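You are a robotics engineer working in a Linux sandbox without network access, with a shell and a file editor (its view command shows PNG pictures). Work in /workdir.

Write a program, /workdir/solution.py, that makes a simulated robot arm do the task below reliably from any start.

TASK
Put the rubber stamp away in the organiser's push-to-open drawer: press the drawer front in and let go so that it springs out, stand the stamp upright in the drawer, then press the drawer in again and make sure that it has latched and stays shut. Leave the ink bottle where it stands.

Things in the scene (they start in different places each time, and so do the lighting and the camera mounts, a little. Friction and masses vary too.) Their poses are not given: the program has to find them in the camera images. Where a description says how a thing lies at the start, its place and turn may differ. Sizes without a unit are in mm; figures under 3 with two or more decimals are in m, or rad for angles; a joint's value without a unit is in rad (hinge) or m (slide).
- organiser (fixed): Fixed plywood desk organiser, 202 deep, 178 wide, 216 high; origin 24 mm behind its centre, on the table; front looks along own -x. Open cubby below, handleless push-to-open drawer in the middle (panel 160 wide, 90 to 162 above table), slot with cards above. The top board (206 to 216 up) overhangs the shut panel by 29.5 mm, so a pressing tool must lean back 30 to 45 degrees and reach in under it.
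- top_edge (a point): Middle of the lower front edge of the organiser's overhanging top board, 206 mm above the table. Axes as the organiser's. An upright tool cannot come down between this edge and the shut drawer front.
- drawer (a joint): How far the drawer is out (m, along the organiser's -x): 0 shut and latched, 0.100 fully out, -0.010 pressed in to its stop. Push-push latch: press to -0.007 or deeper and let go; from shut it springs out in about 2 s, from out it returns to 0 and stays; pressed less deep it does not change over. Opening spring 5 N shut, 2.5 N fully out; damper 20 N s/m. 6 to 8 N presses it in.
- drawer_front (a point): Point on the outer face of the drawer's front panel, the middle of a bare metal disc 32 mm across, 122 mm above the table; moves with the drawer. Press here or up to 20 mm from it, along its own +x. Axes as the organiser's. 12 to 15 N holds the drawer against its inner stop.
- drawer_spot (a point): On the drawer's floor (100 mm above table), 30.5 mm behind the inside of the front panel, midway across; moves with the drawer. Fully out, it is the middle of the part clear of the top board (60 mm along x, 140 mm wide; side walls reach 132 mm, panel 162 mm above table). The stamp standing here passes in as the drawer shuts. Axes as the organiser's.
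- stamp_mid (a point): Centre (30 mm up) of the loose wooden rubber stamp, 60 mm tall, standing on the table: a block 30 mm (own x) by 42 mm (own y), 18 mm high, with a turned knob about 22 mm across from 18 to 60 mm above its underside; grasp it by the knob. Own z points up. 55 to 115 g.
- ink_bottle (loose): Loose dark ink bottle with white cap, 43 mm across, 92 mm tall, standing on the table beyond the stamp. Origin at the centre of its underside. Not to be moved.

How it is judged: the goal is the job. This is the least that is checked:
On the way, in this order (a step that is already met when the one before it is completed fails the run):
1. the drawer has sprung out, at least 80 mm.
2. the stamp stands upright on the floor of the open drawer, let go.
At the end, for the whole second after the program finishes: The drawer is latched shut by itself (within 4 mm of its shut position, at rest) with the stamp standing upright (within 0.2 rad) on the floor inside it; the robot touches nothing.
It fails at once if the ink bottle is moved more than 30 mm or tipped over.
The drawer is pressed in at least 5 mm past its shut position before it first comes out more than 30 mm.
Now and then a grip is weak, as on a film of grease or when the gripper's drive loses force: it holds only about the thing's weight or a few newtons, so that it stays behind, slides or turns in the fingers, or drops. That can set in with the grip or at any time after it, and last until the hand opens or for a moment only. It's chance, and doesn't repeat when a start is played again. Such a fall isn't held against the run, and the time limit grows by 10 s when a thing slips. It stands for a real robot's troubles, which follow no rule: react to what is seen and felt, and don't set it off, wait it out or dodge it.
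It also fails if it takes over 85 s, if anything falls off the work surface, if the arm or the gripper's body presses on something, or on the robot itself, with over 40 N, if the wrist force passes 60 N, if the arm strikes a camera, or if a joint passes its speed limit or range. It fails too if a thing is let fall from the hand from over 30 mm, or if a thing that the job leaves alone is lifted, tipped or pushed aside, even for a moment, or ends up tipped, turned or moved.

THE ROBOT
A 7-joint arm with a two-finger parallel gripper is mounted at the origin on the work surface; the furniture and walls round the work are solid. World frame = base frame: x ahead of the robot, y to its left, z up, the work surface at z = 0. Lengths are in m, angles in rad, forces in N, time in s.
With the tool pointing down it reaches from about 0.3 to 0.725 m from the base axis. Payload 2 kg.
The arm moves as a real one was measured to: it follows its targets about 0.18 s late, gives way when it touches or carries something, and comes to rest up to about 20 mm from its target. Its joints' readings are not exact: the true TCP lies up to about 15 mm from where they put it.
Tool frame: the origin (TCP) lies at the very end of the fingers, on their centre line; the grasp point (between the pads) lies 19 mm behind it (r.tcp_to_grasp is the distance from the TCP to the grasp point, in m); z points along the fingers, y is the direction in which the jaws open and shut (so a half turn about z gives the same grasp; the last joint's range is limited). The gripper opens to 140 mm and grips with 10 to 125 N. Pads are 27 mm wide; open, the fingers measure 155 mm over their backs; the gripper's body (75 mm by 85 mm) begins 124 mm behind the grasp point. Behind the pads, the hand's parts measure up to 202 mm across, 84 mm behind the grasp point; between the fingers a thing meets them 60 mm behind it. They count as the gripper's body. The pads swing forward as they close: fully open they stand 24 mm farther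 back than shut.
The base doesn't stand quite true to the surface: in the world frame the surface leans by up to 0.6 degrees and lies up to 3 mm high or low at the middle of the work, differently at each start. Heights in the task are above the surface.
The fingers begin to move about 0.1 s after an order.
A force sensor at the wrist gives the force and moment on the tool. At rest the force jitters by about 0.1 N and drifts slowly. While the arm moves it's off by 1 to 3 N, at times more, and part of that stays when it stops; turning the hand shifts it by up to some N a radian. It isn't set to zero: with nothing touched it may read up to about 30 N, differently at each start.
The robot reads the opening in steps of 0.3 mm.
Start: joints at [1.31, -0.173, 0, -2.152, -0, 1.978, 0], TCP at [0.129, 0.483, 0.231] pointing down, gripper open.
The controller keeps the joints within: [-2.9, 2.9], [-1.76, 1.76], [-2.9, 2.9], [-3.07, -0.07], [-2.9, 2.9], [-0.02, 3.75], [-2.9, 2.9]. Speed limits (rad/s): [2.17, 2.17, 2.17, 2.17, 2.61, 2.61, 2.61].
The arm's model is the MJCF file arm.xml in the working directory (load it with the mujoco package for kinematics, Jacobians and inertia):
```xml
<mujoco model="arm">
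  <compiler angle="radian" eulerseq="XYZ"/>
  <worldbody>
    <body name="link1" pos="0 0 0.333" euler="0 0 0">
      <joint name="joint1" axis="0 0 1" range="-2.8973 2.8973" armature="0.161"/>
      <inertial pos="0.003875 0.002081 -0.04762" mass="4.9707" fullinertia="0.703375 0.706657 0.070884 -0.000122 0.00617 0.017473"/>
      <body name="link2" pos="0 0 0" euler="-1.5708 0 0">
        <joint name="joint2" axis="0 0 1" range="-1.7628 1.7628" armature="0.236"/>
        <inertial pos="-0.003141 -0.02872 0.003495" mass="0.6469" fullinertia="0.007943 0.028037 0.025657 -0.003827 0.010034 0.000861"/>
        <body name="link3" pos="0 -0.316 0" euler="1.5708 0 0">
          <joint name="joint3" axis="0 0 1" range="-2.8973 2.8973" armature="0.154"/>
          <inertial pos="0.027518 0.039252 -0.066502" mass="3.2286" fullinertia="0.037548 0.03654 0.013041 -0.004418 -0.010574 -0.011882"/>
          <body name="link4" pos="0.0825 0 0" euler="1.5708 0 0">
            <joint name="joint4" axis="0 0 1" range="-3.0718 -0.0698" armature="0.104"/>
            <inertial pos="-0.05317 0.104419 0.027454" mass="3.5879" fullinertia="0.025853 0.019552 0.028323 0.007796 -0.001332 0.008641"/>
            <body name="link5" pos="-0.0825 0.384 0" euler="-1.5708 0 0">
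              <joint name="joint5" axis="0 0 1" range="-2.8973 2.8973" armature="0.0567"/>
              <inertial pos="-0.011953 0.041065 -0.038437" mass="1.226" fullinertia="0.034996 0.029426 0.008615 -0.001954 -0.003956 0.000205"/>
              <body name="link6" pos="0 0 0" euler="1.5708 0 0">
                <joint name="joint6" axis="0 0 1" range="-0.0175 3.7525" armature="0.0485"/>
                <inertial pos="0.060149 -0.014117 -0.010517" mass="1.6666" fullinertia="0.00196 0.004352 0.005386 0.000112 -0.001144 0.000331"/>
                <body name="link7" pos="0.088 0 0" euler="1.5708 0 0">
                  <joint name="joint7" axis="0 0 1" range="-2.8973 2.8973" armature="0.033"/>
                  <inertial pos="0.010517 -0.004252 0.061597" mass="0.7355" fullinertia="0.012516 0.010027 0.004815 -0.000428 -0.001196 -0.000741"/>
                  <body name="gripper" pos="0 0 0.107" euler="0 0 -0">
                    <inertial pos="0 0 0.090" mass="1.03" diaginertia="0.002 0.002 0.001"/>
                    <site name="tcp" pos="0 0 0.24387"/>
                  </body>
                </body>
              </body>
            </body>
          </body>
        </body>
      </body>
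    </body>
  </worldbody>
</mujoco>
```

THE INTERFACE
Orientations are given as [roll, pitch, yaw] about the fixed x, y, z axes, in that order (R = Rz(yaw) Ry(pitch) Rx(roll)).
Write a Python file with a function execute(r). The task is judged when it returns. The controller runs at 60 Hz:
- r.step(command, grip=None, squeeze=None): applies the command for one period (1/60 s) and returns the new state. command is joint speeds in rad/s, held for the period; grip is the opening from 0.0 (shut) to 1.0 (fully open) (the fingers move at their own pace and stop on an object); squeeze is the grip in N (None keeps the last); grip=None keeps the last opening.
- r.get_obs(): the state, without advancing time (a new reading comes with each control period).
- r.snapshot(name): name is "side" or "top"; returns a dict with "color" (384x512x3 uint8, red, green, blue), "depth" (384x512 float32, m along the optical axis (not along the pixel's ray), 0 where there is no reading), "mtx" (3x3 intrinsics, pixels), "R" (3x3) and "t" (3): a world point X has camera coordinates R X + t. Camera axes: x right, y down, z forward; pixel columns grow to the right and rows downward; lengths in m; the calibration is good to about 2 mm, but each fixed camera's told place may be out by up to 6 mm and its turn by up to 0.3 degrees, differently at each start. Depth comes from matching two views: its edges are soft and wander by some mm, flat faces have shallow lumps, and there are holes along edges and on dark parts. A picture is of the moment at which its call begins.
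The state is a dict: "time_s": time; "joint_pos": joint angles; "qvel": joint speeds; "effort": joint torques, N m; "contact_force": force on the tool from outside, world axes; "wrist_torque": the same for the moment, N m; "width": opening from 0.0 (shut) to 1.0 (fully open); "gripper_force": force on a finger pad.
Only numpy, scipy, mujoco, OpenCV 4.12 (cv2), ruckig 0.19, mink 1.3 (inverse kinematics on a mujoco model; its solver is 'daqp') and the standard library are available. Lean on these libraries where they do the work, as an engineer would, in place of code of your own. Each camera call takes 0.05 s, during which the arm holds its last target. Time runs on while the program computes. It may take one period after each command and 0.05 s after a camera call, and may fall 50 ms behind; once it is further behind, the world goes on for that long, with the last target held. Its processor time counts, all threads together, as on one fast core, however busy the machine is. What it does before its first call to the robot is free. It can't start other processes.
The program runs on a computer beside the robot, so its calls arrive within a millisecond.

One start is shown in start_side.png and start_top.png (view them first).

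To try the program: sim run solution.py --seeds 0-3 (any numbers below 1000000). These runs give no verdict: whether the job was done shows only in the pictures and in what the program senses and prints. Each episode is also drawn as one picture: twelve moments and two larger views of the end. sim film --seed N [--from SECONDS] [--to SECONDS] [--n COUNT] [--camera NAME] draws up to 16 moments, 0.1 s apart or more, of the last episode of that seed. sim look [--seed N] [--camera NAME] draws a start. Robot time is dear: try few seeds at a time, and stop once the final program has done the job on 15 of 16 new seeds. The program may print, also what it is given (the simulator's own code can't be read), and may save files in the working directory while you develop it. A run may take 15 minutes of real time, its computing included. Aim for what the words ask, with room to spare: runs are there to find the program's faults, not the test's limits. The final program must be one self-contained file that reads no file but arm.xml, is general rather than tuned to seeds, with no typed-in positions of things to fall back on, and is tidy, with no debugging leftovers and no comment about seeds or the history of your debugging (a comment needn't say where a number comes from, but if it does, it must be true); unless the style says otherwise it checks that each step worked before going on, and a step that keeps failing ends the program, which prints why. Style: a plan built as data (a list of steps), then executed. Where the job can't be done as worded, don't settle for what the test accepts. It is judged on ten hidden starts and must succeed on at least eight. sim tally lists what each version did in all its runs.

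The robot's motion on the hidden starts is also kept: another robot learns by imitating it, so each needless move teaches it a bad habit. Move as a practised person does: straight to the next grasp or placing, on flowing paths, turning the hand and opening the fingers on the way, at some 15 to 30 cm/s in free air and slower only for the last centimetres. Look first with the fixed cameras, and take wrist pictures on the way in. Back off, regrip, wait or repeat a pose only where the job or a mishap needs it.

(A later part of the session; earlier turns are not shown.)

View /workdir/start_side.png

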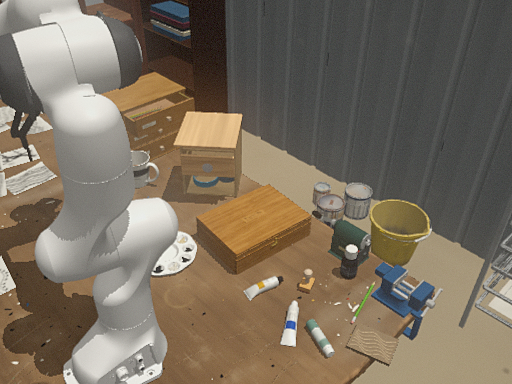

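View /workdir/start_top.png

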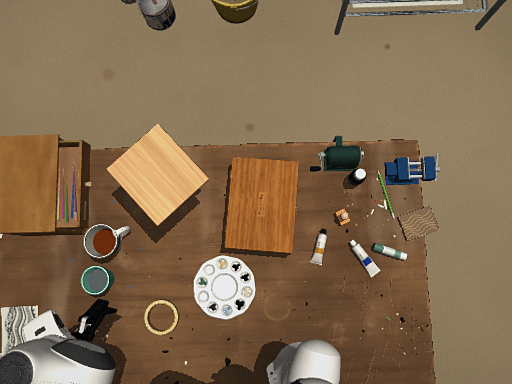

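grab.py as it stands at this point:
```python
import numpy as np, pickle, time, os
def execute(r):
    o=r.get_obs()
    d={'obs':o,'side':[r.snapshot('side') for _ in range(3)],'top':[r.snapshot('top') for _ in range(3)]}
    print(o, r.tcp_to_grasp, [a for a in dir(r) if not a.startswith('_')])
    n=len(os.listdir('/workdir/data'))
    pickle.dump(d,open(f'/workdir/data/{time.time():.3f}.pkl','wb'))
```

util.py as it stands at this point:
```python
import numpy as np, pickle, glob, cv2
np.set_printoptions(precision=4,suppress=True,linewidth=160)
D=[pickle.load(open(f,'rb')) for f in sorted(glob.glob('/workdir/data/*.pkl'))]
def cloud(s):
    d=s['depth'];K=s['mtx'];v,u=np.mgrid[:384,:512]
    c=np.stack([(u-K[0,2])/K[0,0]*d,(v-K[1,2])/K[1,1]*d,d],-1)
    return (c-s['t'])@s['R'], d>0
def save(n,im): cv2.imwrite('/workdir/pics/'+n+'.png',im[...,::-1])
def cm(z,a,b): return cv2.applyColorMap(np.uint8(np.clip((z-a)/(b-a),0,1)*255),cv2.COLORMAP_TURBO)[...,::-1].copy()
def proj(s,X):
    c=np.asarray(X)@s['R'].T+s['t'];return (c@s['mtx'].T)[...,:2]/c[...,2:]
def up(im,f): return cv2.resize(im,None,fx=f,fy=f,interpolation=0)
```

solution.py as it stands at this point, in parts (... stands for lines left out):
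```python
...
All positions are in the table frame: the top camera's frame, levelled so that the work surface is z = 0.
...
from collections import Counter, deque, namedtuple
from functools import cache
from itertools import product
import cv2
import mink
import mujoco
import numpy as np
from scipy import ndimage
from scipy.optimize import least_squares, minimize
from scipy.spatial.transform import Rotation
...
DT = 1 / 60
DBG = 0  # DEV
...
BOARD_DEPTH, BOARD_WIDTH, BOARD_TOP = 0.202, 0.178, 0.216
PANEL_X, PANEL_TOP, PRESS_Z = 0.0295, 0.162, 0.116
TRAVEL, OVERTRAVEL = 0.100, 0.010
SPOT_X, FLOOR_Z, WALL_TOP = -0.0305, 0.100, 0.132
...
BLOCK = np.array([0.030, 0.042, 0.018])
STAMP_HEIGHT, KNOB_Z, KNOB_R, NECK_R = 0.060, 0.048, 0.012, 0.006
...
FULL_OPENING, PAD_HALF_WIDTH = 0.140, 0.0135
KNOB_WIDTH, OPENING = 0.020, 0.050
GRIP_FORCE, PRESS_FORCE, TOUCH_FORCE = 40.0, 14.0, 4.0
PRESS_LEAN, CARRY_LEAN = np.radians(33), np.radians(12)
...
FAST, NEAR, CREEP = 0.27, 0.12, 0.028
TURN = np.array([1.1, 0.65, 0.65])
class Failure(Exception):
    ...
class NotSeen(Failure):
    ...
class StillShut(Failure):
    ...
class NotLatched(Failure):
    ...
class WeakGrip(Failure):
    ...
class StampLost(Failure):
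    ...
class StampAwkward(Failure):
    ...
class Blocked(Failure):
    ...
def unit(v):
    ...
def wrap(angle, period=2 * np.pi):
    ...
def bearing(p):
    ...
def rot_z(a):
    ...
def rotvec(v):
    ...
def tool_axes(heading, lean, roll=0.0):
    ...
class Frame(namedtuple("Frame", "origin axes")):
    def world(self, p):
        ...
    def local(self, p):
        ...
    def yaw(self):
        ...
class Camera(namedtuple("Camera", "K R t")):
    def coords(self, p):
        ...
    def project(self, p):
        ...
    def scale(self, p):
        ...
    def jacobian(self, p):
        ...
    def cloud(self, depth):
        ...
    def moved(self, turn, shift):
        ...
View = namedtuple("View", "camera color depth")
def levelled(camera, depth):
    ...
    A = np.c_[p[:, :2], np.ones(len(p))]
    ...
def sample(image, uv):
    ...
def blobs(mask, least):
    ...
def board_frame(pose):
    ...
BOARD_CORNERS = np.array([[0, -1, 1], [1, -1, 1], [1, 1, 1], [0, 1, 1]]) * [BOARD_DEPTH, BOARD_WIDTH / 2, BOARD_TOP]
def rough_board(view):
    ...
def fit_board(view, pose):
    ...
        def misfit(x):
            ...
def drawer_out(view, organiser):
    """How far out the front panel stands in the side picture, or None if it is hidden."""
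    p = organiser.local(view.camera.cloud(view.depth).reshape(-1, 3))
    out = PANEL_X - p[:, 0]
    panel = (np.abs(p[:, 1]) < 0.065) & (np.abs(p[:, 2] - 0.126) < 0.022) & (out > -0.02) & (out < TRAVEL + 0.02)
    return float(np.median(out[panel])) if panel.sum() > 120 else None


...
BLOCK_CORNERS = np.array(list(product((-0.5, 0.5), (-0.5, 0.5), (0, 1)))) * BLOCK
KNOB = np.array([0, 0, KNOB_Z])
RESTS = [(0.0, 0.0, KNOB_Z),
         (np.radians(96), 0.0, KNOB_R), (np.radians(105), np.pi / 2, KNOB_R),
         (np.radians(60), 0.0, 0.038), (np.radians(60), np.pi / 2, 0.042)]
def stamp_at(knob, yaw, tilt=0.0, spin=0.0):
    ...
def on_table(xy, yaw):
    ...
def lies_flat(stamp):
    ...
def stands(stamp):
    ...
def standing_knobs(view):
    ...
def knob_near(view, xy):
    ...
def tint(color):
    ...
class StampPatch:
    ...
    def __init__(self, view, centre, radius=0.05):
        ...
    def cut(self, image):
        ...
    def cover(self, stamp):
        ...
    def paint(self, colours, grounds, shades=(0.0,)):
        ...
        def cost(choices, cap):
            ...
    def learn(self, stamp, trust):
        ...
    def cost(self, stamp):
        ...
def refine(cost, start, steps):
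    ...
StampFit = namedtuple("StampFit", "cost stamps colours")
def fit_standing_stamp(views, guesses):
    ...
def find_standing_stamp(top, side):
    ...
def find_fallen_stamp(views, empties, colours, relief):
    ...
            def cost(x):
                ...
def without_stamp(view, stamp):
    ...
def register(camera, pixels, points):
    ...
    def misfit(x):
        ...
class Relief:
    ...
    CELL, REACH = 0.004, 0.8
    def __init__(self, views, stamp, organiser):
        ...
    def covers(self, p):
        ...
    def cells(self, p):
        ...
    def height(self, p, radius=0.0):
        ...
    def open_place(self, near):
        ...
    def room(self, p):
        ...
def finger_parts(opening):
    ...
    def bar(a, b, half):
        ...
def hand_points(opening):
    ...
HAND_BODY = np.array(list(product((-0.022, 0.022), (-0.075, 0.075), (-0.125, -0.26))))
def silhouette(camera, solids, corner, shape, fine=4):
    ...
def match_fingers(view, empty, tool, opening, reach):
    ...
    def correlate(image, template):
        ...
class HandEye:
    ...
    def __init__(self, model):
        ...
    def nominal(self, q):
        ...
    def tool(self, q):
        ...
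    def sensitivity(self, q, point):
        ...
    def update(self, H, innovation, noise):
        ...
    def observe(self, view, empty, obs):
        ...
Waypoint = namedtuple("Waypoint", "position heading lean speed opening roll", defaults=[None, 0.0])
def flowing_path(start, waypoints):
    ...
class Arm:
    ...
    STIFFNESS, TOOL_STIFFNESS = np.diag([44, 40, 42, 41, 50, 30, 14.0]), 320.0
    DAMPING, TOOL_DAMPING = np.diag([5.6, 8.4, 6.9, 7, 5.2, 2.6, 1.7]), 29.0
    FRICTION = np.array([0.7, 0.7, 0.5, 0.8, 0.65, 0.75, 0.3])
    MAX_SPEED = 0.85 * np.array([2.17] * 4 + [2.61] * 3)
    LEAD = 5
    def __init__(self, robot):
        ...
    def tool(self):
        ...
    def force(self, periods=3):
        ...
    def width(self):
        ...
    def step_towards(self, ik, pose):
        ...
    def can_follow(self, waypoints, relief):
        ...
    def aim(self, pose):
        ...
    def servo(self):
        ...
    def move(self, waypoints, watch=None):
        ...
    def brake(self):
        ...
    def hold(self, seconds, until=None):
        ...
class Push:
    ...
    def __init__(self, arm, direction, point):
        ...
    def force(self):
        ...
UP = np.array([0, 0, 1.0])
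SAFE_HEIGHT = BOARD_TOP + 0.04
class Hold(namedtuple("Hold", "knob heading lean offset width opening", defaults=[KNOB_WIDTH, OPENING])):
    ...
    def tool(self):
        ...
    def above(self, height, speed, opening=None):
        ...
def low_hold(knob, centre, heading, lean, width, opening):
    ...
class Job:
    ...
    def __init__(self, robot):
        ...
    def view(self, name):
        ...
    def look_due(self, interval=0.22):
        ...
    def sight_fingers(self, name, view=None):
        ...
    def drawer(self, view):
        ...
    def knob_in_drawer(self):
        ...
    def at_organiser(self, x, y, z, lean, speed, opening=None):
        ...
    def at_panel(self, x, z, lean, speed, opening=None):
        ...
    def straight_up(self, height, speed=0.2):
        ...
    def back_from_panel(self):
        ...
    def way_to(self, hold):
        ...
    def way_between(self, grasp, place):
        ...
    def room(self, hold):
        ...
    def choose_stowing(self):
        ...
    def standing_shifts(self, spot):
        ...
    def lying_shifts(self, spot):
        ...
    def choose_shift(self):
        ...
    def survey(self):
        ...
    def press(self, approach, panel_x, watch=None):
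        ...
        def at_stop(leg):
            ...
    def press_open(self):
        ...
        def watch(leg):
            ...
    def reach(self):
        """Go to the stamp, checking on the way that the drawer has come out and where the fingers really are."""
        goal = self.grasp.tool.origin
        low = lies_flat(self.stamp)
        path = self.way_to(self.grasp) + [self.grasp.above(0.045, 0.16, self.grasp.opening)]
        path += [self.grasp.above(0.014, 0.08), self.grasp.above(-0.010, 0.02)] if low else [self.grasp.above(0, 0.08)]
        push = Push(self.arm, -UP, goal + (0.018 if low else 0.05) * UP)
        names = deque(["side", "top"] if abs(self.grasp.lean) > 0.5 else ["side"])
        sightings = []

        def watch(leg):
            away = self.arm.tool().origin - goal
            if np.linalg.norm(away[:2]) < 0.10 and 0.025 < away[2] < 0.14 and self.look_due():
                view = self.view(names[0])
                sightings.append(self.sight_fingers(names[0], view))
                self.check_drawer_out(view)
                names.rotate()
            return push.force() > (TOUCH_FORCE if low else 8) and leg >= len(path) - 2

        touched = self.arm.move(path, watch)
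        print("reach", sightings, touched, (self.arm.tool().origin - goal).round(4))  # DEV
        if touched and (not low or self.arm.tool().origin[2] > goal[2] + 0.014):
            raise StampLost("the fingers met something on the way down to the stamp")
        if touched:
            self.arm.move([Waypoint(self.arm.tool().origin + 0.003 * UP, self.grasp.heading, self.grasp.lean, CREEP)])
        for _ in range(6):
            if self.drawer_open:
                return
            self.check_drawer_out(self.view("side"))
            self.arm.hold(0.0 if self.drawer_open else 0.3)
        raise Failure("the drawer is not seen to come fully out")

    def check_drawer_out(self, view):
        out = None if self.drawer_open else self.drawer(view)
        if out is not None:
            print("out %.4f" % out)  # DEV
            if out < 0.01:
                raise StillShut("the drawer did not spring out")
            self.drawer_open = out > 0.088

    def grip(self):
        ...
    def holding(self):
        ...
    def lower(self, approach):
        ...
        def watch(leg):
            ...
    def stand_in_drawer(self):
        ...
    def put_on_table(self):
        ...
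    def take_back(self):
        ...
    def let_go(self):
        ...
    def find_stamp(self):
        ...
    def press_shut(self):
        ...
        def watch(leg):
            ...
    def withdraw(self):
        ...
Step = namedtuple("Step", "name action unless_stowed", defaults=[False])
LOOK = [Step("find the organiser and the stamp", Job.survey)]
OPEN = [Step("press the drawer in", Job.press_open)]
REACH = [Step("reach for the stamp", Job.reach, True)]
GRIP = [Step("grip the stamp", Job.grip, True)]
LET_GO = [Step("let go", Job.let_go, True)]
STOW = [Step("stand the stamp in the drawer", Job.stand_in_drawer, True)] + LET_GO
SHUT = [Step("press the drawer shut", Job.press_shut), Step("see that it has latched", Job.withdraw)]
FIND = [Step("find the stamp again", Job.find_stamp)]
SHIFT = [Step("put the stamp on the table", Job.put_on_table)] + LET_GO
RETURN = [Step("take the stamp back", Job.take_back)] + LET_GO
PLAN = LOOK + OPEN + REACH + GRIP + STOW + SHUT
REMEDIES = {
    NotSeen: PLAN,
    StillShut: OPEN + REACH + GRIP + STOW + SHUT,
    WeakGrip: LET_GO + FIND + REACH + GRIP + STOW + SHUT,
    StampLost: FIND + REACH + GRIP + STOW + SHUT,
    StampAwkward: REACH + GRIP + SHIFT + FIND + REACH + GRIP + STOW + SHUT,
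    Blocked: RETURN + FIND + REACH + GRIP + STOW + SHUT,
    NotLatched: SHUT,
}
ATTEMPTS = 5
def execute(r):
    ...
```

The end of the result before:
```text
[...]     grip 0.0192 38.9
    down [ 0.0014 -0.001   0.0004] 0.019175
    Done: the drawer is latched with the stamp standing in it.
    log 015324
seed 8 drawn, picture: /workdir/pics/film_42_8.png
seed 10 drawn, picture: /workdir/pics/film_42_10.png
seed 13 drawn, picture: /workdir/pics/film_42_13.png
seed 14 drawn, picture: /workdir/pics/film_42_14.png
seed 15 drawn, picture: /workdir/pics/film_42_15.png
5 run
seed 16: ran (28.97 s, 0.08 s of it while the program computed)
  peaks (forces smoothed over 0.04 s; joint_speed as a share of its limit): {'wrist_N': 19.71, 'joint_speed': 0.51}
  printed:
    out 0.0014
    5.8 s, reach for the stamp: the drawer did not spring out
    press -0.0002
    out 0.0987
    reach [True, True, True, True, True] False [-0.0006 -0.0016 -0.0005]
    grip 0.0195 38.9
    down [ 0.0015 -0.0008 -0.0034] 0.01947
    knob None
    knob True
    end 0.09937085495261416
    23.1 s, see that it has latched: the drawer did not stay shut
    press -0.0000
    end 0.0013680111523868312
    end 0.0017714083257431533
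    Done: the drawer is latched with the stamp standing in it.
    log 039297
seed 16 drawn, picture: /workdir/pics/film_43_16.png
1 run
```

```bash
cd /workdir; python - <<'E'
s=open('solution.py').read()
open('dev_solution.py','w').write(s)
s="\n".join(l for l in s.split("\n") if "# DEV" not in l)
s=s.replace("        sightings = []\n","").replace("sightings.append(self.sight_fingers(names[0], view))","self.sight_fingers(names[0], view)")
s=s.replace("out > 0.088","out > 0.085").replace("(out > -0.02) & (out < TRAVEL + 0.02)","(out > -0.03) & (out < TRAVEL + 0.03)")
open('solution.py','w').write(s)
E
mv data data1; mkdir data; sed -i 's/range(3)/range(1)/g; /print/d' grab.py; sim run grab.py --seeds 100-131 | tail -1
cat > t1.py <<'E'
from util import *
import solution as S, time
class R:
    tcp_to_grasp=.0188
    def __init__(s,d): s.d=d
    def get_obs(s): return s.d['obs']
    def snapshot(s,n): return s.d[n][0]
t=[]
for d in D:
    j=S.Job(R(d))
    try: j.survey()
    except S.Failure as e: print('FAIL',e);continue
    vs=[j.view('top'),j.view('side')];f=S.find_standing_stamp(*vs)
    print('r %.3f yaw %.2f'%(np.linalg.norm(j.organiser.origin),j.organiser.yaw),j.stamp.origin[:2],'%.0f %.0f'%(np.degrees(j.stamp.yaw),np.degrees(j.grasp.heading)),j.room(j.grasp),'%.4f %.1f'%(j.shut_reading,f.cost),[round(float(k[0]-b[0]),2) for b,k in f.colours],[round(float(k[0]),2) for b,k in f.colours])
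    for v in vs:
        st=j.stamp;u=v.camera.project(st.world([0,0,.03])).astype(int);im=up(v.color[u[1]-15:u[1]+15,u[0]-15:u[0]+15],4)
        P=(v.camera.project(st.world(np.vstack([S.BLOCK_CORNERS,S.KNOB])))-u+15.5)*4
        cv2.polylines(im,[cv2.convexHull(np.int32(P[:8]))],True,(0,0,255));cv2.circle(im,tuple(np.int32(P[8])),int(4*.012*v.camera.scale(st.origin)),(0,0,255));t.append(im)
    v=vs[1];u=v.camera.project(j.organiser.world([.1,0,.216])).astype(int);im=cv2.resize(v.color[u[1]-40:u[1]+40,u[0]-40:u[0]+40],(120,120))
    cv2.polylines(im,[np.int32((v.camera.project(j.organiser.world(S.BOARD_CORNERS))-u+40.5)*1.5)],True,(0,0,255));t.append(im)
while len(t)%12:t.append(t[0]*0)
save('st',np.vstack([np.hstack(t[i:i+12]) for i in range(0,len(t),12)]))
E
export OMP_NUM_THREADS=1 OPENBLAS_NUM_THREADS=1; python t1.py
```

View /workdir/pics/st.png

```bash
cd /workdir; sed -n '/^# ----.* job/,$p' solution.py; awk 'length>125{print FILENAME": "FNR": "length}' solution.py; wc solution.py
```

```text
32 run
r 0.536 yaw 0.85 [ 0.4968 -0.1851] 23 22 0.016 0.0010 -31.1 [0.32, 0.26] [0.73, 0.76]
r 0.554 yaw 0.71 [ 0.4305 -0.2002] 152 -28 0.016 0.0043 -25.5 [0.3, 0.3] [0.68, 0.73]
r 0.523 yaw 0.92 [ 0.4564 -0.0801] 90 90 0.016 0.0022 -19.8 [0.35, 0.32] [0.75, 0.78]
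r 0.535 yaw 0.86 [ 0.4391 -0.1357] 140 -40 0.016 0.0050 -23.9 [0.33, 0.3] [0.71, 0.74]
r 0.536 yaw 0.73 [ 0.4311 -0.1849] 60 60 0.016 -0.0002 -35.4 [0.33, 0.3] [0.73, 0.77]
r 0.541 yaw 0.82 [ 0.4179 -0.1877] 42 42 0.016 0.0061 -26.9 [0.33, 0.3] [0.73, 0.76]
r 0.534 yaw 0.81 [ 0.4654 -0.1643] 80 80 0.012 0.0018 -36.5 [0.32, 0.31] [0.7, 0.73]
r 0.545 yaw 0.88 [ 0.4222 -0.2309] 156 -24 0.016 0.0021 -28.5 [0.32, 0.32] [0.71, 0.76]
r 0.553 yaw 0.79 [ 0.4489 -0.1238] 50 50 0.016 0.0032 -28.2 [0.34, 0.29] [0.72, 0.77]
r 0.443 yaw 0.79 [ 0.4672 -0.1958] 43 43 0.016 0.0011 -29.5 [0.34, 0.31] [0.72, 0.76]
r 0.515 yaw 0.82 [ 0.4556 -0.0683] 158 -22 0.012 0.0065 -32.0 [0.32, 0.29] [0.68, 0.74]
r 0.509 yaw 0.87 [ 0.4152 -0.2166] 133 -47 0.016 0.0020 -40.6 [0.29, 0.3] [0.65, 0.7]
r 0.524 yaw 0.70 [ 0.4259 -0.1624] 132 -48 0.016 0.0068 -31.2 [0.32, 0.3] [0.69, 0.75]
r 0.507 yaw 0.85 [ 0.4548 -0.17  ] 80 80 0.016 0.0056 -25.3 [0.34, 0.31] [0.74, 0.77]
r 0.546 yaw 0.90 [ 0.4277 -0.1231] 142 -38 0.016 0.0003 -21.2 [0.33, 0.28] [0.75, 0.74]
r 0.527 yaw 0.94 [ 0.4689 -0.2026] 30 30 0.016 0.0022 -20.6 [0.32, 0.31] [0.73, 0.75]
r 0.514 yaw 0.93 [ 0.4201 -0.188 ] -2 -2 0.016 0.0060 -28.2 [0.29, 0.3] [0.69, 0.74]
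r 0.534 yaw 0.78 [ 0.4398 -0.1325] 133 -36 0.012 0.0060 -32.7 [0.33, 0.31] [0.72, 0.75]
r 0.559 yaw 0.74 [ 0.5    -0.1647] 133 -47 0.016 0.0016 -26.2 [0.35, 0.3] [0.74, 0.77]
r 0.515 yaw 0.74 [ 0.4288 -0.1902] 148 -32 0.016 0.0023 -30.8 [0.35, 0.32] [0.72, 0.77]
r 0.522 yaw 0.73 [ 0.4692 -0.1403] 142 -38 0.016 0.0056 -21.1 [0.34, 0.31] [0.75, 0.76]
r 0.545 yaw 0.84 [ 0.4762 -0.1742] 103 103 0.016 0.0093 -32.8 [0.33, 0.32] [0.73, 0.78]
r 0.525 yaw 0.75 [ 0.4477 -0.1972] 100 100 0.016 0.0037 -30.2 [0.31, 0.3] [0.68, 0.74]
r 0.546 yaw 0.75 [ 0.4199 -0.1806] 38 37 0.016 0.0062 -34.4 [0.33, 0.29] [0.71, 0.76]
r 0.551 yaw 0.89 [ 0.4873 -0.0591] 32 32 0.016 -0.0026 -25.5 [0.33, 0.23] [0.7, 0.7]
r 0.543 yaw 0.75 [ 0.487  -0.1068] 174 -5 0.016 0.0021 -18.1 [0.27, 0.29] [0.65, 0.72]
r 0.540 yaw 0.94 [ 0.5061 -0.1075] 150 -19 0.016 0.0019 -26.8 [0.33, 0.32] [0.7, 0.76]
r 0.545 yaw 0.92 [ 0.442  -0.1668] 150 -30 0.016 0.0114 -32.2 [0.34, 0.31] [0.73, 0.77]
r 0.542 yaw 0.80 [ 0.4169 -0.2255] 58 58 0.016 0.0061 -31.9 [0.34, 0.3] [0.75, 0.78]
r 0.539 yaw 0.75 [ 0.408  -0.2385] 38 38 0.016 0.0062 -35.1 [0.33, 0.3] [0.68, 0.75]
r 0.537 yaw 0.80 [ 0.4411 -0.1987] 98 98 0.016 0.0083 -30.7 [0.35, 0.32] [0.74, 0.79]
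r 0.555 yaw 0.80 [ 0.4472 -0.1534] 88 88 0.016 0.0050 -27.2 [0.33, 0.3] [0.68, 0.73]
```

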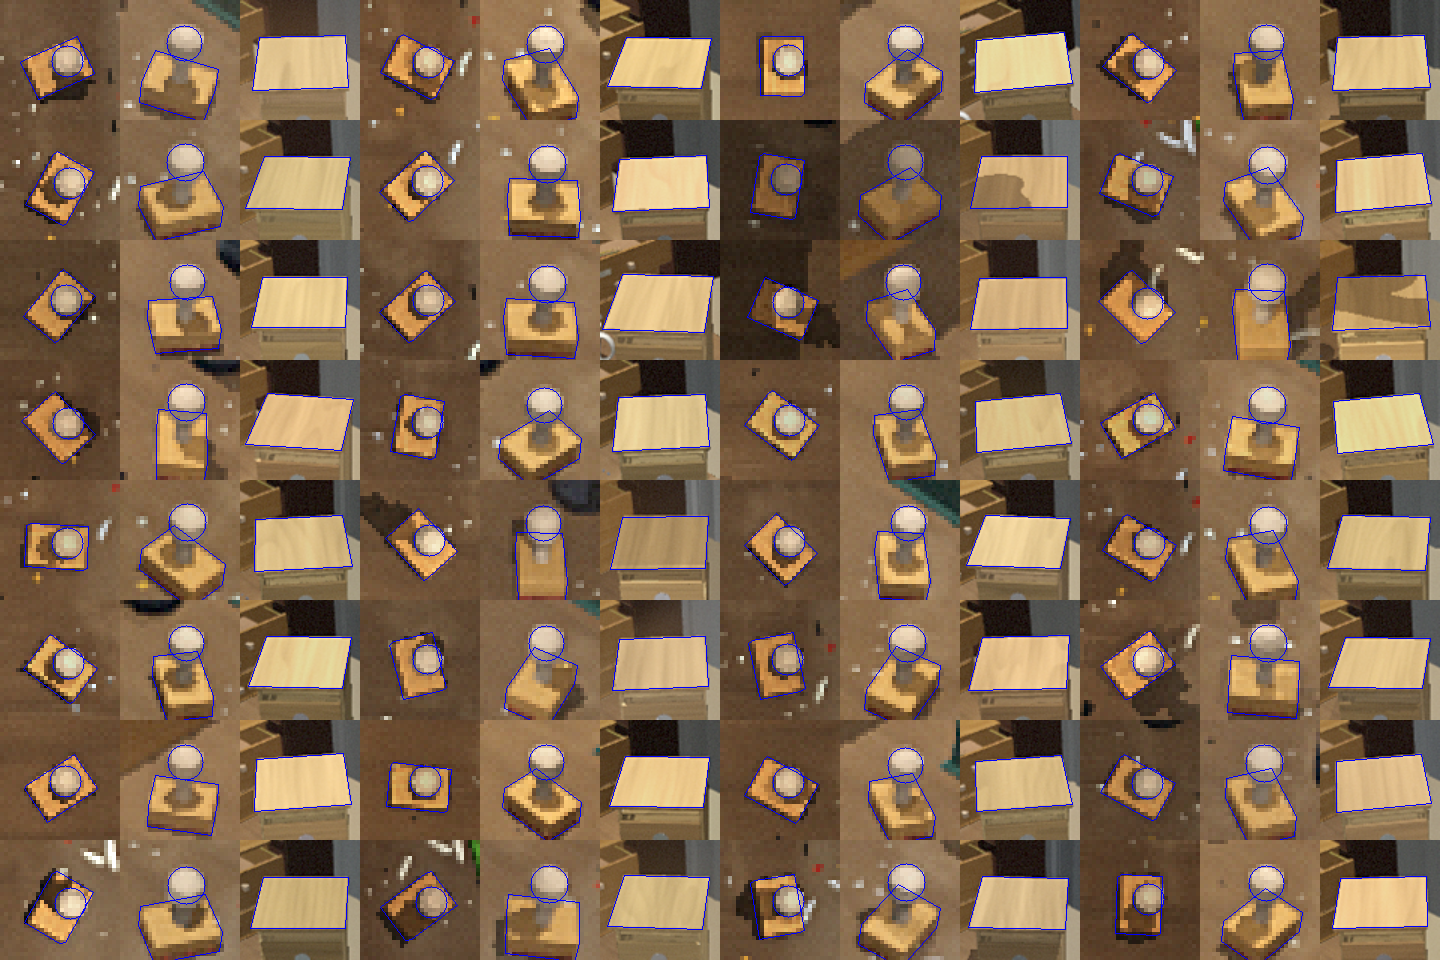

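```text
# -------------------------------------------------------------------------------------------------- job

UP = np.array([0, 0, 1.0])
SAFE_HEIGHT = BOARD_TOP + 0.04


class Hold(namedtuple("Hold", "knob heading lean offset width opening", defaults=[KNOB_WIDTH, OPENING])):
    """A pose of the hand round the stamp.

    The knob is at `knob` in the table frame and at `offset` in the tool frame; the fingers come in at `opening`
    and close on `width`.
    """

    @property
    def tool(self):
        axes = tool_axes(self.heading, self.lean)
        return Frame(self.knob - axes @ self.offset, axes)

    def above(self, height, speed, opening=None):
        return Waypoint(self.tool.origin + height * UP, self.heading, self.lean, speed, opening)


def low_hold(knob, centre, heading, lean, width, opening):
    """A hold on a lying stamp, with the fingertips' lowest edge just over the surface under `centre`."""
    axes = tool_axes(heading, lean)
    edge = np.r_[centre[:2], knob[2] - KNOB_R + 0.002]
    return Hold(knob, heading, lean, axes.T @ (knob - edge) - [np.sign(lean) * PAD_HALF_WIDTH, 0, 0], width, opening)


class Job:
    """What is known about the scene, and the steps that act on it."""

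    def __init__(self, robot):
        self.robot, self.arm = robot, Arm(robot)
        self.in_pads = np.array([0, 0, -robot.tcp_to_grasp])
        self.cameras = {}
        self.last_look = 0.0
        self.drawer_open = self.stowed = False

    # Seeing

    def view(self, name):
        self.arm.obs = self.robot.get_obs()
        self.last_look = self.arm.obs["time_s"]
        shot = self.robot.snapshot(name)
        if name not in self.cameras:
            self.cameras[name] = levelled(Camera(shot["mtx"], shot["R"], shot["t"]), shot["depth"])
        return View(self.cameras[name], shot["color"], shot["depth"])

    def look_due(self, interval=0.22):
        return self.arm.obs["time_s"] - self.last_look > interval

    def sight_fingers(self, name, view=None):
        view = view or self.view(name)
        return self.arm.hand_eye.observe(view, self.empty[name], self.arm.obs)

    def drawer(self, view):
        out = drawer_out(view, self.organiser)
        return None if out is None else out - self.shut_reading

    def knob_in_drawer(self):
        """Does the top picture show the knob standing where it was put?  None if the arm hides the place."""
        view = self.view("top")
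        knob = self.place.knob
        u, v = np.int32(view.camera.project(knob + KNOB_R * UP) + 0.5)
        z = view.camera.cloud(view.depth)[v - 5:v + 6, u - 5:u + 6, 2]
        if (z > BOARD_TOP + 0.02).any() or np.isnan(z).mean() > 0.3:
            return None
        return bool((np.abs(z - knob[2] - 0.008) < 0.010).sum() >= 10)

    # Waypoints

    def at_organiser(self, x, y, z, lean, speed, opening=None):
        return Waypoint(self.organiser.world([x, y, z]), self.organiser.yaw, lean, speed, opening)

    def at_panel(self, x, z, lean, speed, opening=None):
        """The shut fingertips' leading edge at (x, z) in the organiser's frame.

        The hand is rolled so that it leans towards the robot's base, which keeps the wrist from spinning.
        """
        tip, heading = self.organiser.world([x, 0, z]), self.organiser.yaw
        askew = np.clip(wrap(bearing(tip) - heading), -0.5, 0.5)
        roll = np.arcsin(np.tan(lean) * np.tan(askew))
        return Waypoint(tip - PAD_HALF_WIDTH * tool_axes(heading, lean, roll)[:, 0], heading, lean, speed, opening, roll)

    def straight_up(self, height, speed=0.2):
        """A waypoint over the hand at `height`, or none if the hand is that high already."""
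        x, y, z, heading, lean, roll = self.arm.pose
        return [Waypoint(np.array([x, y, height]), heading, lean, speed, None, roll)] if z < height - 0.005 else []

    def back_from_panel(self):
        """Out from under the top board and up over the way of the drawer."""
        return [self.at_panel(-0.030, 0.135, 0.75 * PRESS_LEAN, 0.18), self.at_panel(-0.070, 0.200, 0.5 * PRESS_LEAN, 0.22)]

    def way_to(self, hold):
        """From wherever the hand is to a point over `hold`, opening the fingers on the way."""
        over = hold.above(0.115, FAST, hold.opening)
        x, y, z = self.organiser.local(self.arm.pose[:3])
        if x > 0 and abs(y) < BOARD_WIDTH / 2 and z < PANEL_TOP:
            return self.back_from_panel() + [over]
        if np.linalg.norm((over.position - self.arm.pose[:3])[:2]) < 0.04:
            return []
        return self.straight_up(SAFE_HEIGHT) + [hold.above(SAFE_HEIGHT - hold.tool.origin[2], FAST, hold.opening)]

    def way_between(self, grasp, place):
        """Lift the stamp and bring it over a place on the table."""
        line = np.linspace(grasp.knob, place.knob, 30)
        clear = min(self.relief.height(line, 0.08).max(), BOARD_TOP) + KNOB_Z + 0.04
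        return [hold.above(max(clear - hold.knob[2], 0.06), 0.2) for hold in (grasp, place)]

    # Choosing holds

    def room(self, hold):
        return self.relief.room(hold.tool.world(hand_points(hold.opening)))

    def choose_stowing(self):
        """Choose a hold from which the stamp can go into the drawer long side across; False if there is none."""
        knob = self.stamp.world(KNOB)
        easiest = (bearing(knob) + self.organiser.yaw) / 2
        square = easiest + wrap(self.stamp.yaw - easiest, np.pi)
        options = []
        for flip, skew in product((-np.pi, 0, np.pi), (-0.4, -0.2, 0, 0.2, 0.4)):
            hold = Hold(knob, square + flip + skew, CARRY_LEAN, self.in_pads)
            turn = abs(hold.heading - easiest)
            if turn < 2.0:
                options.append((min(self.room(hold), 0.012) - 0.012 * abs(skew) - 0.003 * turn, skew, hold))
        _, skew, self.grasp = max(options, key=lambda option: option[0])
        spot = self.organiser.world([SPOT_X, 0, FLOOR_Z + KNOB_Z])
        self.place = Hold(spot, self.organiser.yaw + skew / 2, CARRY_LEAN, self.in_pads)
        return self.room(self.grasp) >= 0

    def standing_shifts(self, spot):
        """Ways to carry a stamp that stands in a tight place to `spot`: (merit, grasp, place)."""
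        knob, stood = self.stamp.world(KNOB), np.r_[spot, KNOB_Z]
        for turn, lean, aside, opening in product(np.arange(-1.6, 1.7, 0.2), (0, 0.3, -0.3), (0, 0.006, -0.006), (OPENING, 0.036)):
            grasp = Hold(knob, bearing(knob) + turn, lean, self.in_pads + [aside, 0, 0], opening=opening)
            yield (0.3 * opening - 0.002 * abs(turn) - 0.005 * abs(lean) - abs(aside), grasp,
                   grasp._replace(knob=stood, heading=bearing(spot) + turn))

    def lying_shifts(self, spot):
        """Ways to bring a lying stamp to `spot`: (merit, grasp, place).

        It is stood up by a hand that leans one way to take it and the other way to put it down.  Where there is no
        room for that, it is taken as it can be and laid down so that it can be stood up next time.
        """
        knob, axis = self.stamp.world(KNOB), self.stamp.axes[:, 2]
        tilt, along = np.arccos(axis[2]), bearing(-axis)
        stood, laid = np.r_[spot, KNOB_Z], np.r_[spot, KNOB_R]
        block_width = BLOCK[np.abs(self.stamp.axes[2, :2]).argmin()]
        shoulder = BLOCK[2] + 0.005

        ready = {}
        for turn in (-1.2, -0.8, -0.4, 0, 0.4, 0.8, 1.2):
            centre = laid - rot_z(bearing(spot) + turn)[:, 0] * (KNOB_Z - shoulder)
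            following = low_hold(laid, centre, bearing(spot) + turn, -np.radians(47), block_width, block_width + 0.03)
            ready[bearing(spot) + np.pi + turn] = min(self.room(following), 0.016) - 0.002 * abs(turn) - 0.016

        # Height on the stamp's axis, turn of the jaws, width between them, leans in degrees, and how sure a grip it is.
        grips = [(KNOB_Z, 0, KNOB_WIDTH, (20, 0, -20), 0.002)]
        if lies_flat(self.stamp):
            grips += [(shoulder, 0, block_width, (54, 47, 40), 0.0),
                      (BLOCK[2] / 2, 0, block_width, (20, 0, -20), 0.002),
                      (STAMP_HEIGHT / 2, np.pi / 2, STAMP_HEIGHT, (20, 0, -20), -0.004)]
        for height, across, width, leans, sure in grips:
            for sign, lean, gap in product((1, -1), np.radians(leans), (0.030, 0.016)):
                heading = bearing(knob) + wrap(along + across + (sign < 0) * np.pi - bearing(knob))
                grasp = low_hold(knob, self.stamp.world([0, 0, height]), heading, sign * lean, width, width + gap)
                merit = sure + 0.3 * gap - 0.002 * abs(heading - self.arm.pose[3])
                if tilt - lean < np.radians(62):
                    for turn in np.arange(-1.6, 1.7, 0.4):
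                        end = bearing(spot) + wrap(turn + (sign < 0) * np.pi)
                        yield (merit + 0.03 - 0.01 * abs(lean - tilt / 2) - 0.002 * abs(end - heading), grasp,
                               grasp._replace(knob=stood, heading=end, lean=sign * (lean - tilt)))
                for direction, worth in ready.items():
                    end = bearing(spot) + wrap(heading + direction - along - bearing(spot))
                    yield (merit + worth - 0.01 * abs(lean) - 0.002 * abs(end - heading), grasp,
                           grasp._replace(knob=laid, heading=end))

    def choose_shift(self):
        spot = self.relief.open_place(self.home.origin)
        shifts = self.standing_shifts(spot) if stands(self.stamp) else self.lying_shifts(spot)
        options = [(merit + min(self.room(grasp), self.room(place), 0.012), grasp, place) for merit, grasp, place in shifts]
        unreachable = set()
        for score, grasp, place in sorted(options, key=lambda option: -option[0]):
            if score < -0.5 or (grasp.heading, grasp.lean) in unreachable:
                continue
            path = self.way_to(grasp) + [grasp.above(0, NEAR)]
            if not self.arm.can_follow(path, self.relief):
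                unreachable.add((grasp.heading, grasp.lean))
            elif self.arm.can_follow(path + self.way_between(grasp, place) + [place.above(0, NEAR)], self.relief):
                self.grasp, self.place = grasp, place
                return
        raise Failure("the stamp is where the hand cannot take it")

    # Steps

    def survey(self):
        top, side = self.view("top"), self.view("side")
        board = fit_board(top, rough_board(top))
        self.organiser = board_frame(board)
        _, (self.stamp, side_stamp), self.colours = find_standing_stamp(top, side)
        side_board = board_frame(fit_board(side, board + np.r_[(side_stamp.origin - self.stamp.origin)[:2], 0]))
        seen = np.vstack([side_board.world(BOARD_CORNERS), side_stamp.world([KNOB] * 4)])
        true = np.vstack([self.organiser.world(BOARD_CORNERS), self.stamp.world([KNOB] * 4)])
        self.cameras["side"] = register(side.camera, side.camera.project(seen), true)
        side = side._replace(camera=self.cameras["side"])
        self.shut_reading = drawer_out(side, self.organiser)
        if self.shut_reading is None or abs(self.shut_reading) > 0.02:
            raise NotSeen("no shut drawer front is seen under the organiser's top board")
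        self.empty = {"top": without_stamp(top, self.stamp), "side": without_stamp(side, self.stamp)}
        self.relief = Relief((top, side), self.stamp, self.organiser)
        self.home = self.stamp
        if not self.choose_stowing():
            raise NotSeen("no room is seen for the fingers round the stamp")

    def press(self, approach, panel_x, watch=None):
        """Follow `approach`, which meets the panel at about `panel_x`, and go on to the drawer's inner stop."""
        inwards = self.organiser.axes[:, 0]
        push = Push(self.arm, inwards, self.at_panel(panel_x - 0.018, PRESS_Z, PRESS_LEAN, CREEP).position)

        def at_stop(leg):
            if watch:
                watch(leg)
            return leg > 0 and push.force() > PRESS_FORCE

        stopped = self.arm.move(approach + [self.at_panel(PANEL_X + OVERTRAVEL + 0.03, PRESS_Z, PRESS_LEAN, CREEP)], at_stop)
        tip = self.arm.tool().world([PAD_HALF_WIDTH, 0, 0])
        miss = PANEL_X + OVERTRAVEL - self.organiser.local(tip)[0]
        if stopped:
            H = inwards @ self.arm.hand_eye.sensitivity(self.arm.obs["joint_pos"], tip)
            self.arm.hand_eye.update(H[None], np.array([miss]), np.array([[0.002 ** 2]]))

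    def press_open(self):
        names = deque(["side", "top"])

        def watch(leg):
            x, y, _ = self.organiser.local(self.arm.tool().origin)
            if abs(y) < 0.06 and x < PANEL_X - 0.015 and self.arm.width() < 0.002 and self.look_due():
                self.sight_fingers(names[0] if self.arm.pose[4] > 0.8 * PRESS_LEAN else "side")
                names.rotate()

        rise = self.straight_up(0.16) if self.arm.pose[2] < 0.15 else []
        self.press(rise + [self.at_panel(-0.060, 0.150, 0.62 * PRESS_LEAN, FAST, 0.0),
                           self.at_panel(PANEL_X - 0.022, PRESS_Z, 0.93 * PRESS_LEAN, NEAR),
                           self.at_panel(PANEL_X - 0.005, PRESS_Z, PRESS_LEAN, 0.05)], PANEL_X, watch)

    def reach(self):
        """Go to the stamp, checking on the way that the drawer has come out and where the fingers really are."""
        goal = self.grasp.tool.origin
        low = lies_flat(self.stamp)
        path = self.way_to(self.grasp) + [self.grasp.above(0.045, 0.16, self.grasp.opening)]
        path += [self.grasp.above(0.014, 0.08), self.grasp.above(-0.010, 0.02)] if low else [self.grasp.above(0, 0.08)]
        push = Push(self.arm, -UP, goal + (0.018 if low else 0.05) * UP)
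        names = deque(["side", "top"] if abs(self.grasp.lean) > 0.5 else ["side"])

        def watch(leg):
            away = self.arm.tool().origin - goal
            if np.linalg.norm(away[:2]) < 0.10 and 0.025 < away[2] < 0.14 and self.look_due():
                view = self.view(names[0])
                self.sight_fingers(names[0], view)
                self.check_drawer_out(view)
                names.rotate()
            return push.force() > (TOUCH_FORCE if low else 8) and leg >= len(path) - 2

        touched = self.arm.move(path, watch)
        if touched and (not low or self.arm.tool().origin[2] > goal[2] + 0.014):
            raise StampLost("the fingers met something on the way down to the stamp")
        if touched:
            self.arm.move([Waypoint(self.arm.tool().origin + 0.003 * UP, self.grasp.heading, self.grasp.lean, CREEP)])
        for _ in range(6):
            if self.drawer_open:
                return
            self.check_drawer_out(self.view("side"))
            self.arm.hold(0.0 if self.drawer_open else 0.3)
        raise Failure("the drawer is not seen to come fully out")

    def check_drawer_out(self, view):
        out = None if self.drawer_open else self.drawer(view)
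        if out is not None:
            if out < 0.01:
                raise StillShut("the drawer did not spring out")
            self.drawer_open = out > 0.085

    def grip(self):
        self.arm.opening = 0.0
        firm = self.arm.hold(0.7, until=lambda: self.arm.obs["gripper_force"] > 0.5 * GRIP_FORCE)
        self.arm.hold(0.05)
        if not self.holding():
            raise StampLost("the stamp is not between the fingers")
        if not firm:
            raise WeakGrip("the fingers hardly press on the stamp")

    def holding(self):
        return abs(self.arm.width() - self.grasp.width) < 0.010

    def lower(self, approach):
        """Carry the stamp along `approach`, then lower it until it is felt to stand at the chosen place."""
        goal = self.place.tool.origin
        path = approach + [self.place.above(0.018, NEAR), self.place.above(-0.010, CREEP)]
        touch = Push(self.arm, -UP, goal + 0.024 * UP)
        bump = Push(self.arm, -UP, approach[-1].position - 0.01 * UP)

        def watch(leg):
            if not self.holding():
                self.arm.opening = self.grasp.opening
                raise StampLost("the stamp slipped out of the fingers")
            return max(touch.force() / TOUCH_FORCE, bump.force() / 8) > 1 and leg >= len(approach)

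        self.arm.move(path, watch)
        if self.arm.tool().origin[2] > goal[2] + 0.040:
            raise Blocked("the stamp met something on the way down")

    def stand_in_drawer(self):
        height = PANEL_TOP - FLOOR_Z + 0.028
        over = self.place.above(height, 0.22)
        side = np.sign(self.organiser.local(self.grasp.knob)[1])
        beside = over.position + self.organiser.axes @ [-0.05, 0.10 * side, 0]
        lift = min(0.125, over.position[2] - self.grasp.tool.origin[2])
        self.lower([self.grasp.above(lift, 0.22), over._replace(position=beside, speed=FAST), over])

    def put_on_table(self):
        self.lower(self.way_between(self.grasp, self.place))

    def take_back(self):
        """Return the stamp in the hand to where it was taken from."""
        self.place = self.grasp
        self.lower(self.straight_up(SAFE_HEIGHT) + [self.grasp.above(SAFE_HEIGHT - self.grasp.tool.origin[2], FAST)])

    def let_go(self):
        self.arm.opening = self.grasp.opening
        if not self.arm.hold(0.8, until=lambda: self.arm.width() > self.grasp.opening - 0.008):
            raise Failure("the fingers do not open")

    def find_stamp(self):
        """Find the stamp again after a mishap, moving the arm out of the cameras' way unless it stayed behind."""
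        self.arm.opening, self.stowed = self.grasp.opening, False
        lost = self.arm.pose[:3]
        if stands(self.stamp) and np.linalg.norm((lost - self.stamp.origin)[:2]) < 0.04 and self.stamp.origin[2] < 0.005:
            self.arm.move(self.straight_up(0.10))
            self.arm.hold(0.25)
            side = self.view("side")
            fit = fit_standing_stamp([side], [knob_near(side, self.stamp.origin[:2])])
            if fit and np.linalg.norm(fit.stamps[0].origin - self.stamp.origin) < 0.02:
                self.stamp = fit.stamps[0]
                if self.choose_stowing():
                    return
        for aside in (0.7, -0.7) if bearing(lost) < 0.15 else (-0.7, 0.7):
            heading = bearing(lost) + aside
            lookout = Waypoint(rot_z(heading) @ [0.42, 0, SAFE_HEIGHT], heading, 0.0, FAST)
            self.arm.move(self.straight_up(SAFE_HEIGHT - 0.02) + [lookout])
            stamp = find_fallen_stamp([self.view("top"), self.view("side")], self.empty.values(), self.colours, self.relief)
            if stamp:
                break
        else:
            raise Failure("the stamp is nowhere to be seen")
        self.stamp = stamp
        x, y, z = self.organiser.local(stamp.origin)
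        if stands(stamp) and x > 2 * SPOT_X and abs(y) < 0.07 and abs(z - FLOOR_Z) < 0.008:
            self.stowed, self.place = True, self.place._replace(knob=stamp.world(KNOB))
        elif not (stands(stamp) and self.choose_stowing()):
            self.choose_shift()
            raise StampAwkward("the stamp cannot go into the drawer from where it " + ("stands" if stands(stamp) else "lies"))

    def press_shut(self):
        """Go over the panel and push it home, checking on the way that the stamp stands in the drawer."""
        out_x, over = PANEL_X - TRAVEL, PANEL_TOP + 0.030
        inside = self.arm.pose[2] < PANEL_TOP
        path = [self.at_organiser(SPOT_X - 0.008, 0, over, CARRY_LEAN, 0.18)] if inside else []
        path += [self.at_panel(out_x - 0.025, over, CARRY_LEAN, 0.2, 0.0),
                 self.at_panel(out_x - 0.020, PRESS_Z, CARRY_LEAN, 0.2),
                 self.at_panel(out_x + 0.005, PRESS_Z, 1.2 * CARRY_LEAN, 0.08),
                 self.at_panel(PANEL_X - 0.008, PRESS_Z, PRESS_LEAN, NEAR)]

        def watch(leg):
            x = self.organiser.local(self.arm.tool().origin)[0]
            if not self.stowed and x < out_x - 0.020 and self.look_due():
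                seen = self.knob_in_drawer()
                if seen is False:
                    raise StampLost("the stamp is not standing in the drawer")
                self.stowed = bool(seen)

        self.press(path, out_x, watch)

    def withdraw(self):
        self.arm.move(self.back_from_panel())
        for wait in (0.1, 0.4):
            self.arm.hold(wait)
            out = self.drawer(self.view("side"))
            if out is None:
                raise Failure("the drawer front is hidden, so the latch cannot be checked")
            if out > 0.006:
                self.arm.hold(1.0)
                raise NotLatched("the drawer did not stay shut")


# ------------------------------------------------------------------------------------------------- plan

Step = namedtuple("Step", "name action unless_stowed", defaults=[False])

LOOK = [Step("find the organiser and the stamp", Job.survey)]
OPEN = [Step("press the drawer in", Job.press_open)]
REACH = [Step("reach for the stamp", Job.reach, True)]
GRIP = [Step("grip the stamp", Job.grip, True)]
LET_GO = [Step("let go", Job.let_go, True)]
STOW = [Step("stand the stamp in the drawer", Job.stand_in_drawer, True)] + LET_GO
SHUT = [Step("press the drawer shut", Job.press_shut), Step("see that it has latched", Job.withdraw)]
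FIND = [Step("find the stamp again", Job.find_stamp)]
SHIFT = [Step("put the stamp on the table", Job.put_on_table)] + LET_GO
RETURN = [Step("take the stamp back", Job.take_back)] + LET_GO

PLAN = LOOK + OPEN + REACH + GRIP + STOW + SHUT

REMEDIES = {
    NotSeen: PLAN,
    StillShut: OPEN + REACH + GRIP + STOW + SHUT,
    WeakGrip: LET_GO + FIND + REACH + GRIP + STOW + SHUT,
    StampLost: FIND + REACH + GRIP + STOW + SHUT,
    StampAwkward: REACH + GRIP + SHIFT + FIND + REACH + GRIP + STOW + SHUT,
    Blocked: RETURN + FIND + REACH + GRIP + STOW + SHUT,
    NotLatched: SHUT,
}
ATTEMPTS = 5


def execute(r):
    job, steps, failures = Job(r), deque(PLAN), Counter()
    while steps:
        step = steps.popleft()
        if step.unless_stowed and job.stowed:
            continue
        try:
            step.action(job)
        except Failure as failure:
            job.arm.brake()
            failures[step.name] += 1
            print(f"{job.arm.obs['time_s']:.1f} s, {step.name}: {failure}")
            if type(failure) not in REMEDIES or failures[step.name] == ATTEMPTS:
                print("Giving up.")
                return
            steps = deque(REMEDIES[type(failure)])
    print("Done: the drawer is latched" + (" with the stamp standing in it." if job.stowed else
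                                           "; the stamp was felt to stand in it, but the arm hid it from the camera."))
solution.py: 544: 128
solution.py: 900: 131
solution.py: 1127: 126
 1207  6494 56476 solution.py
```

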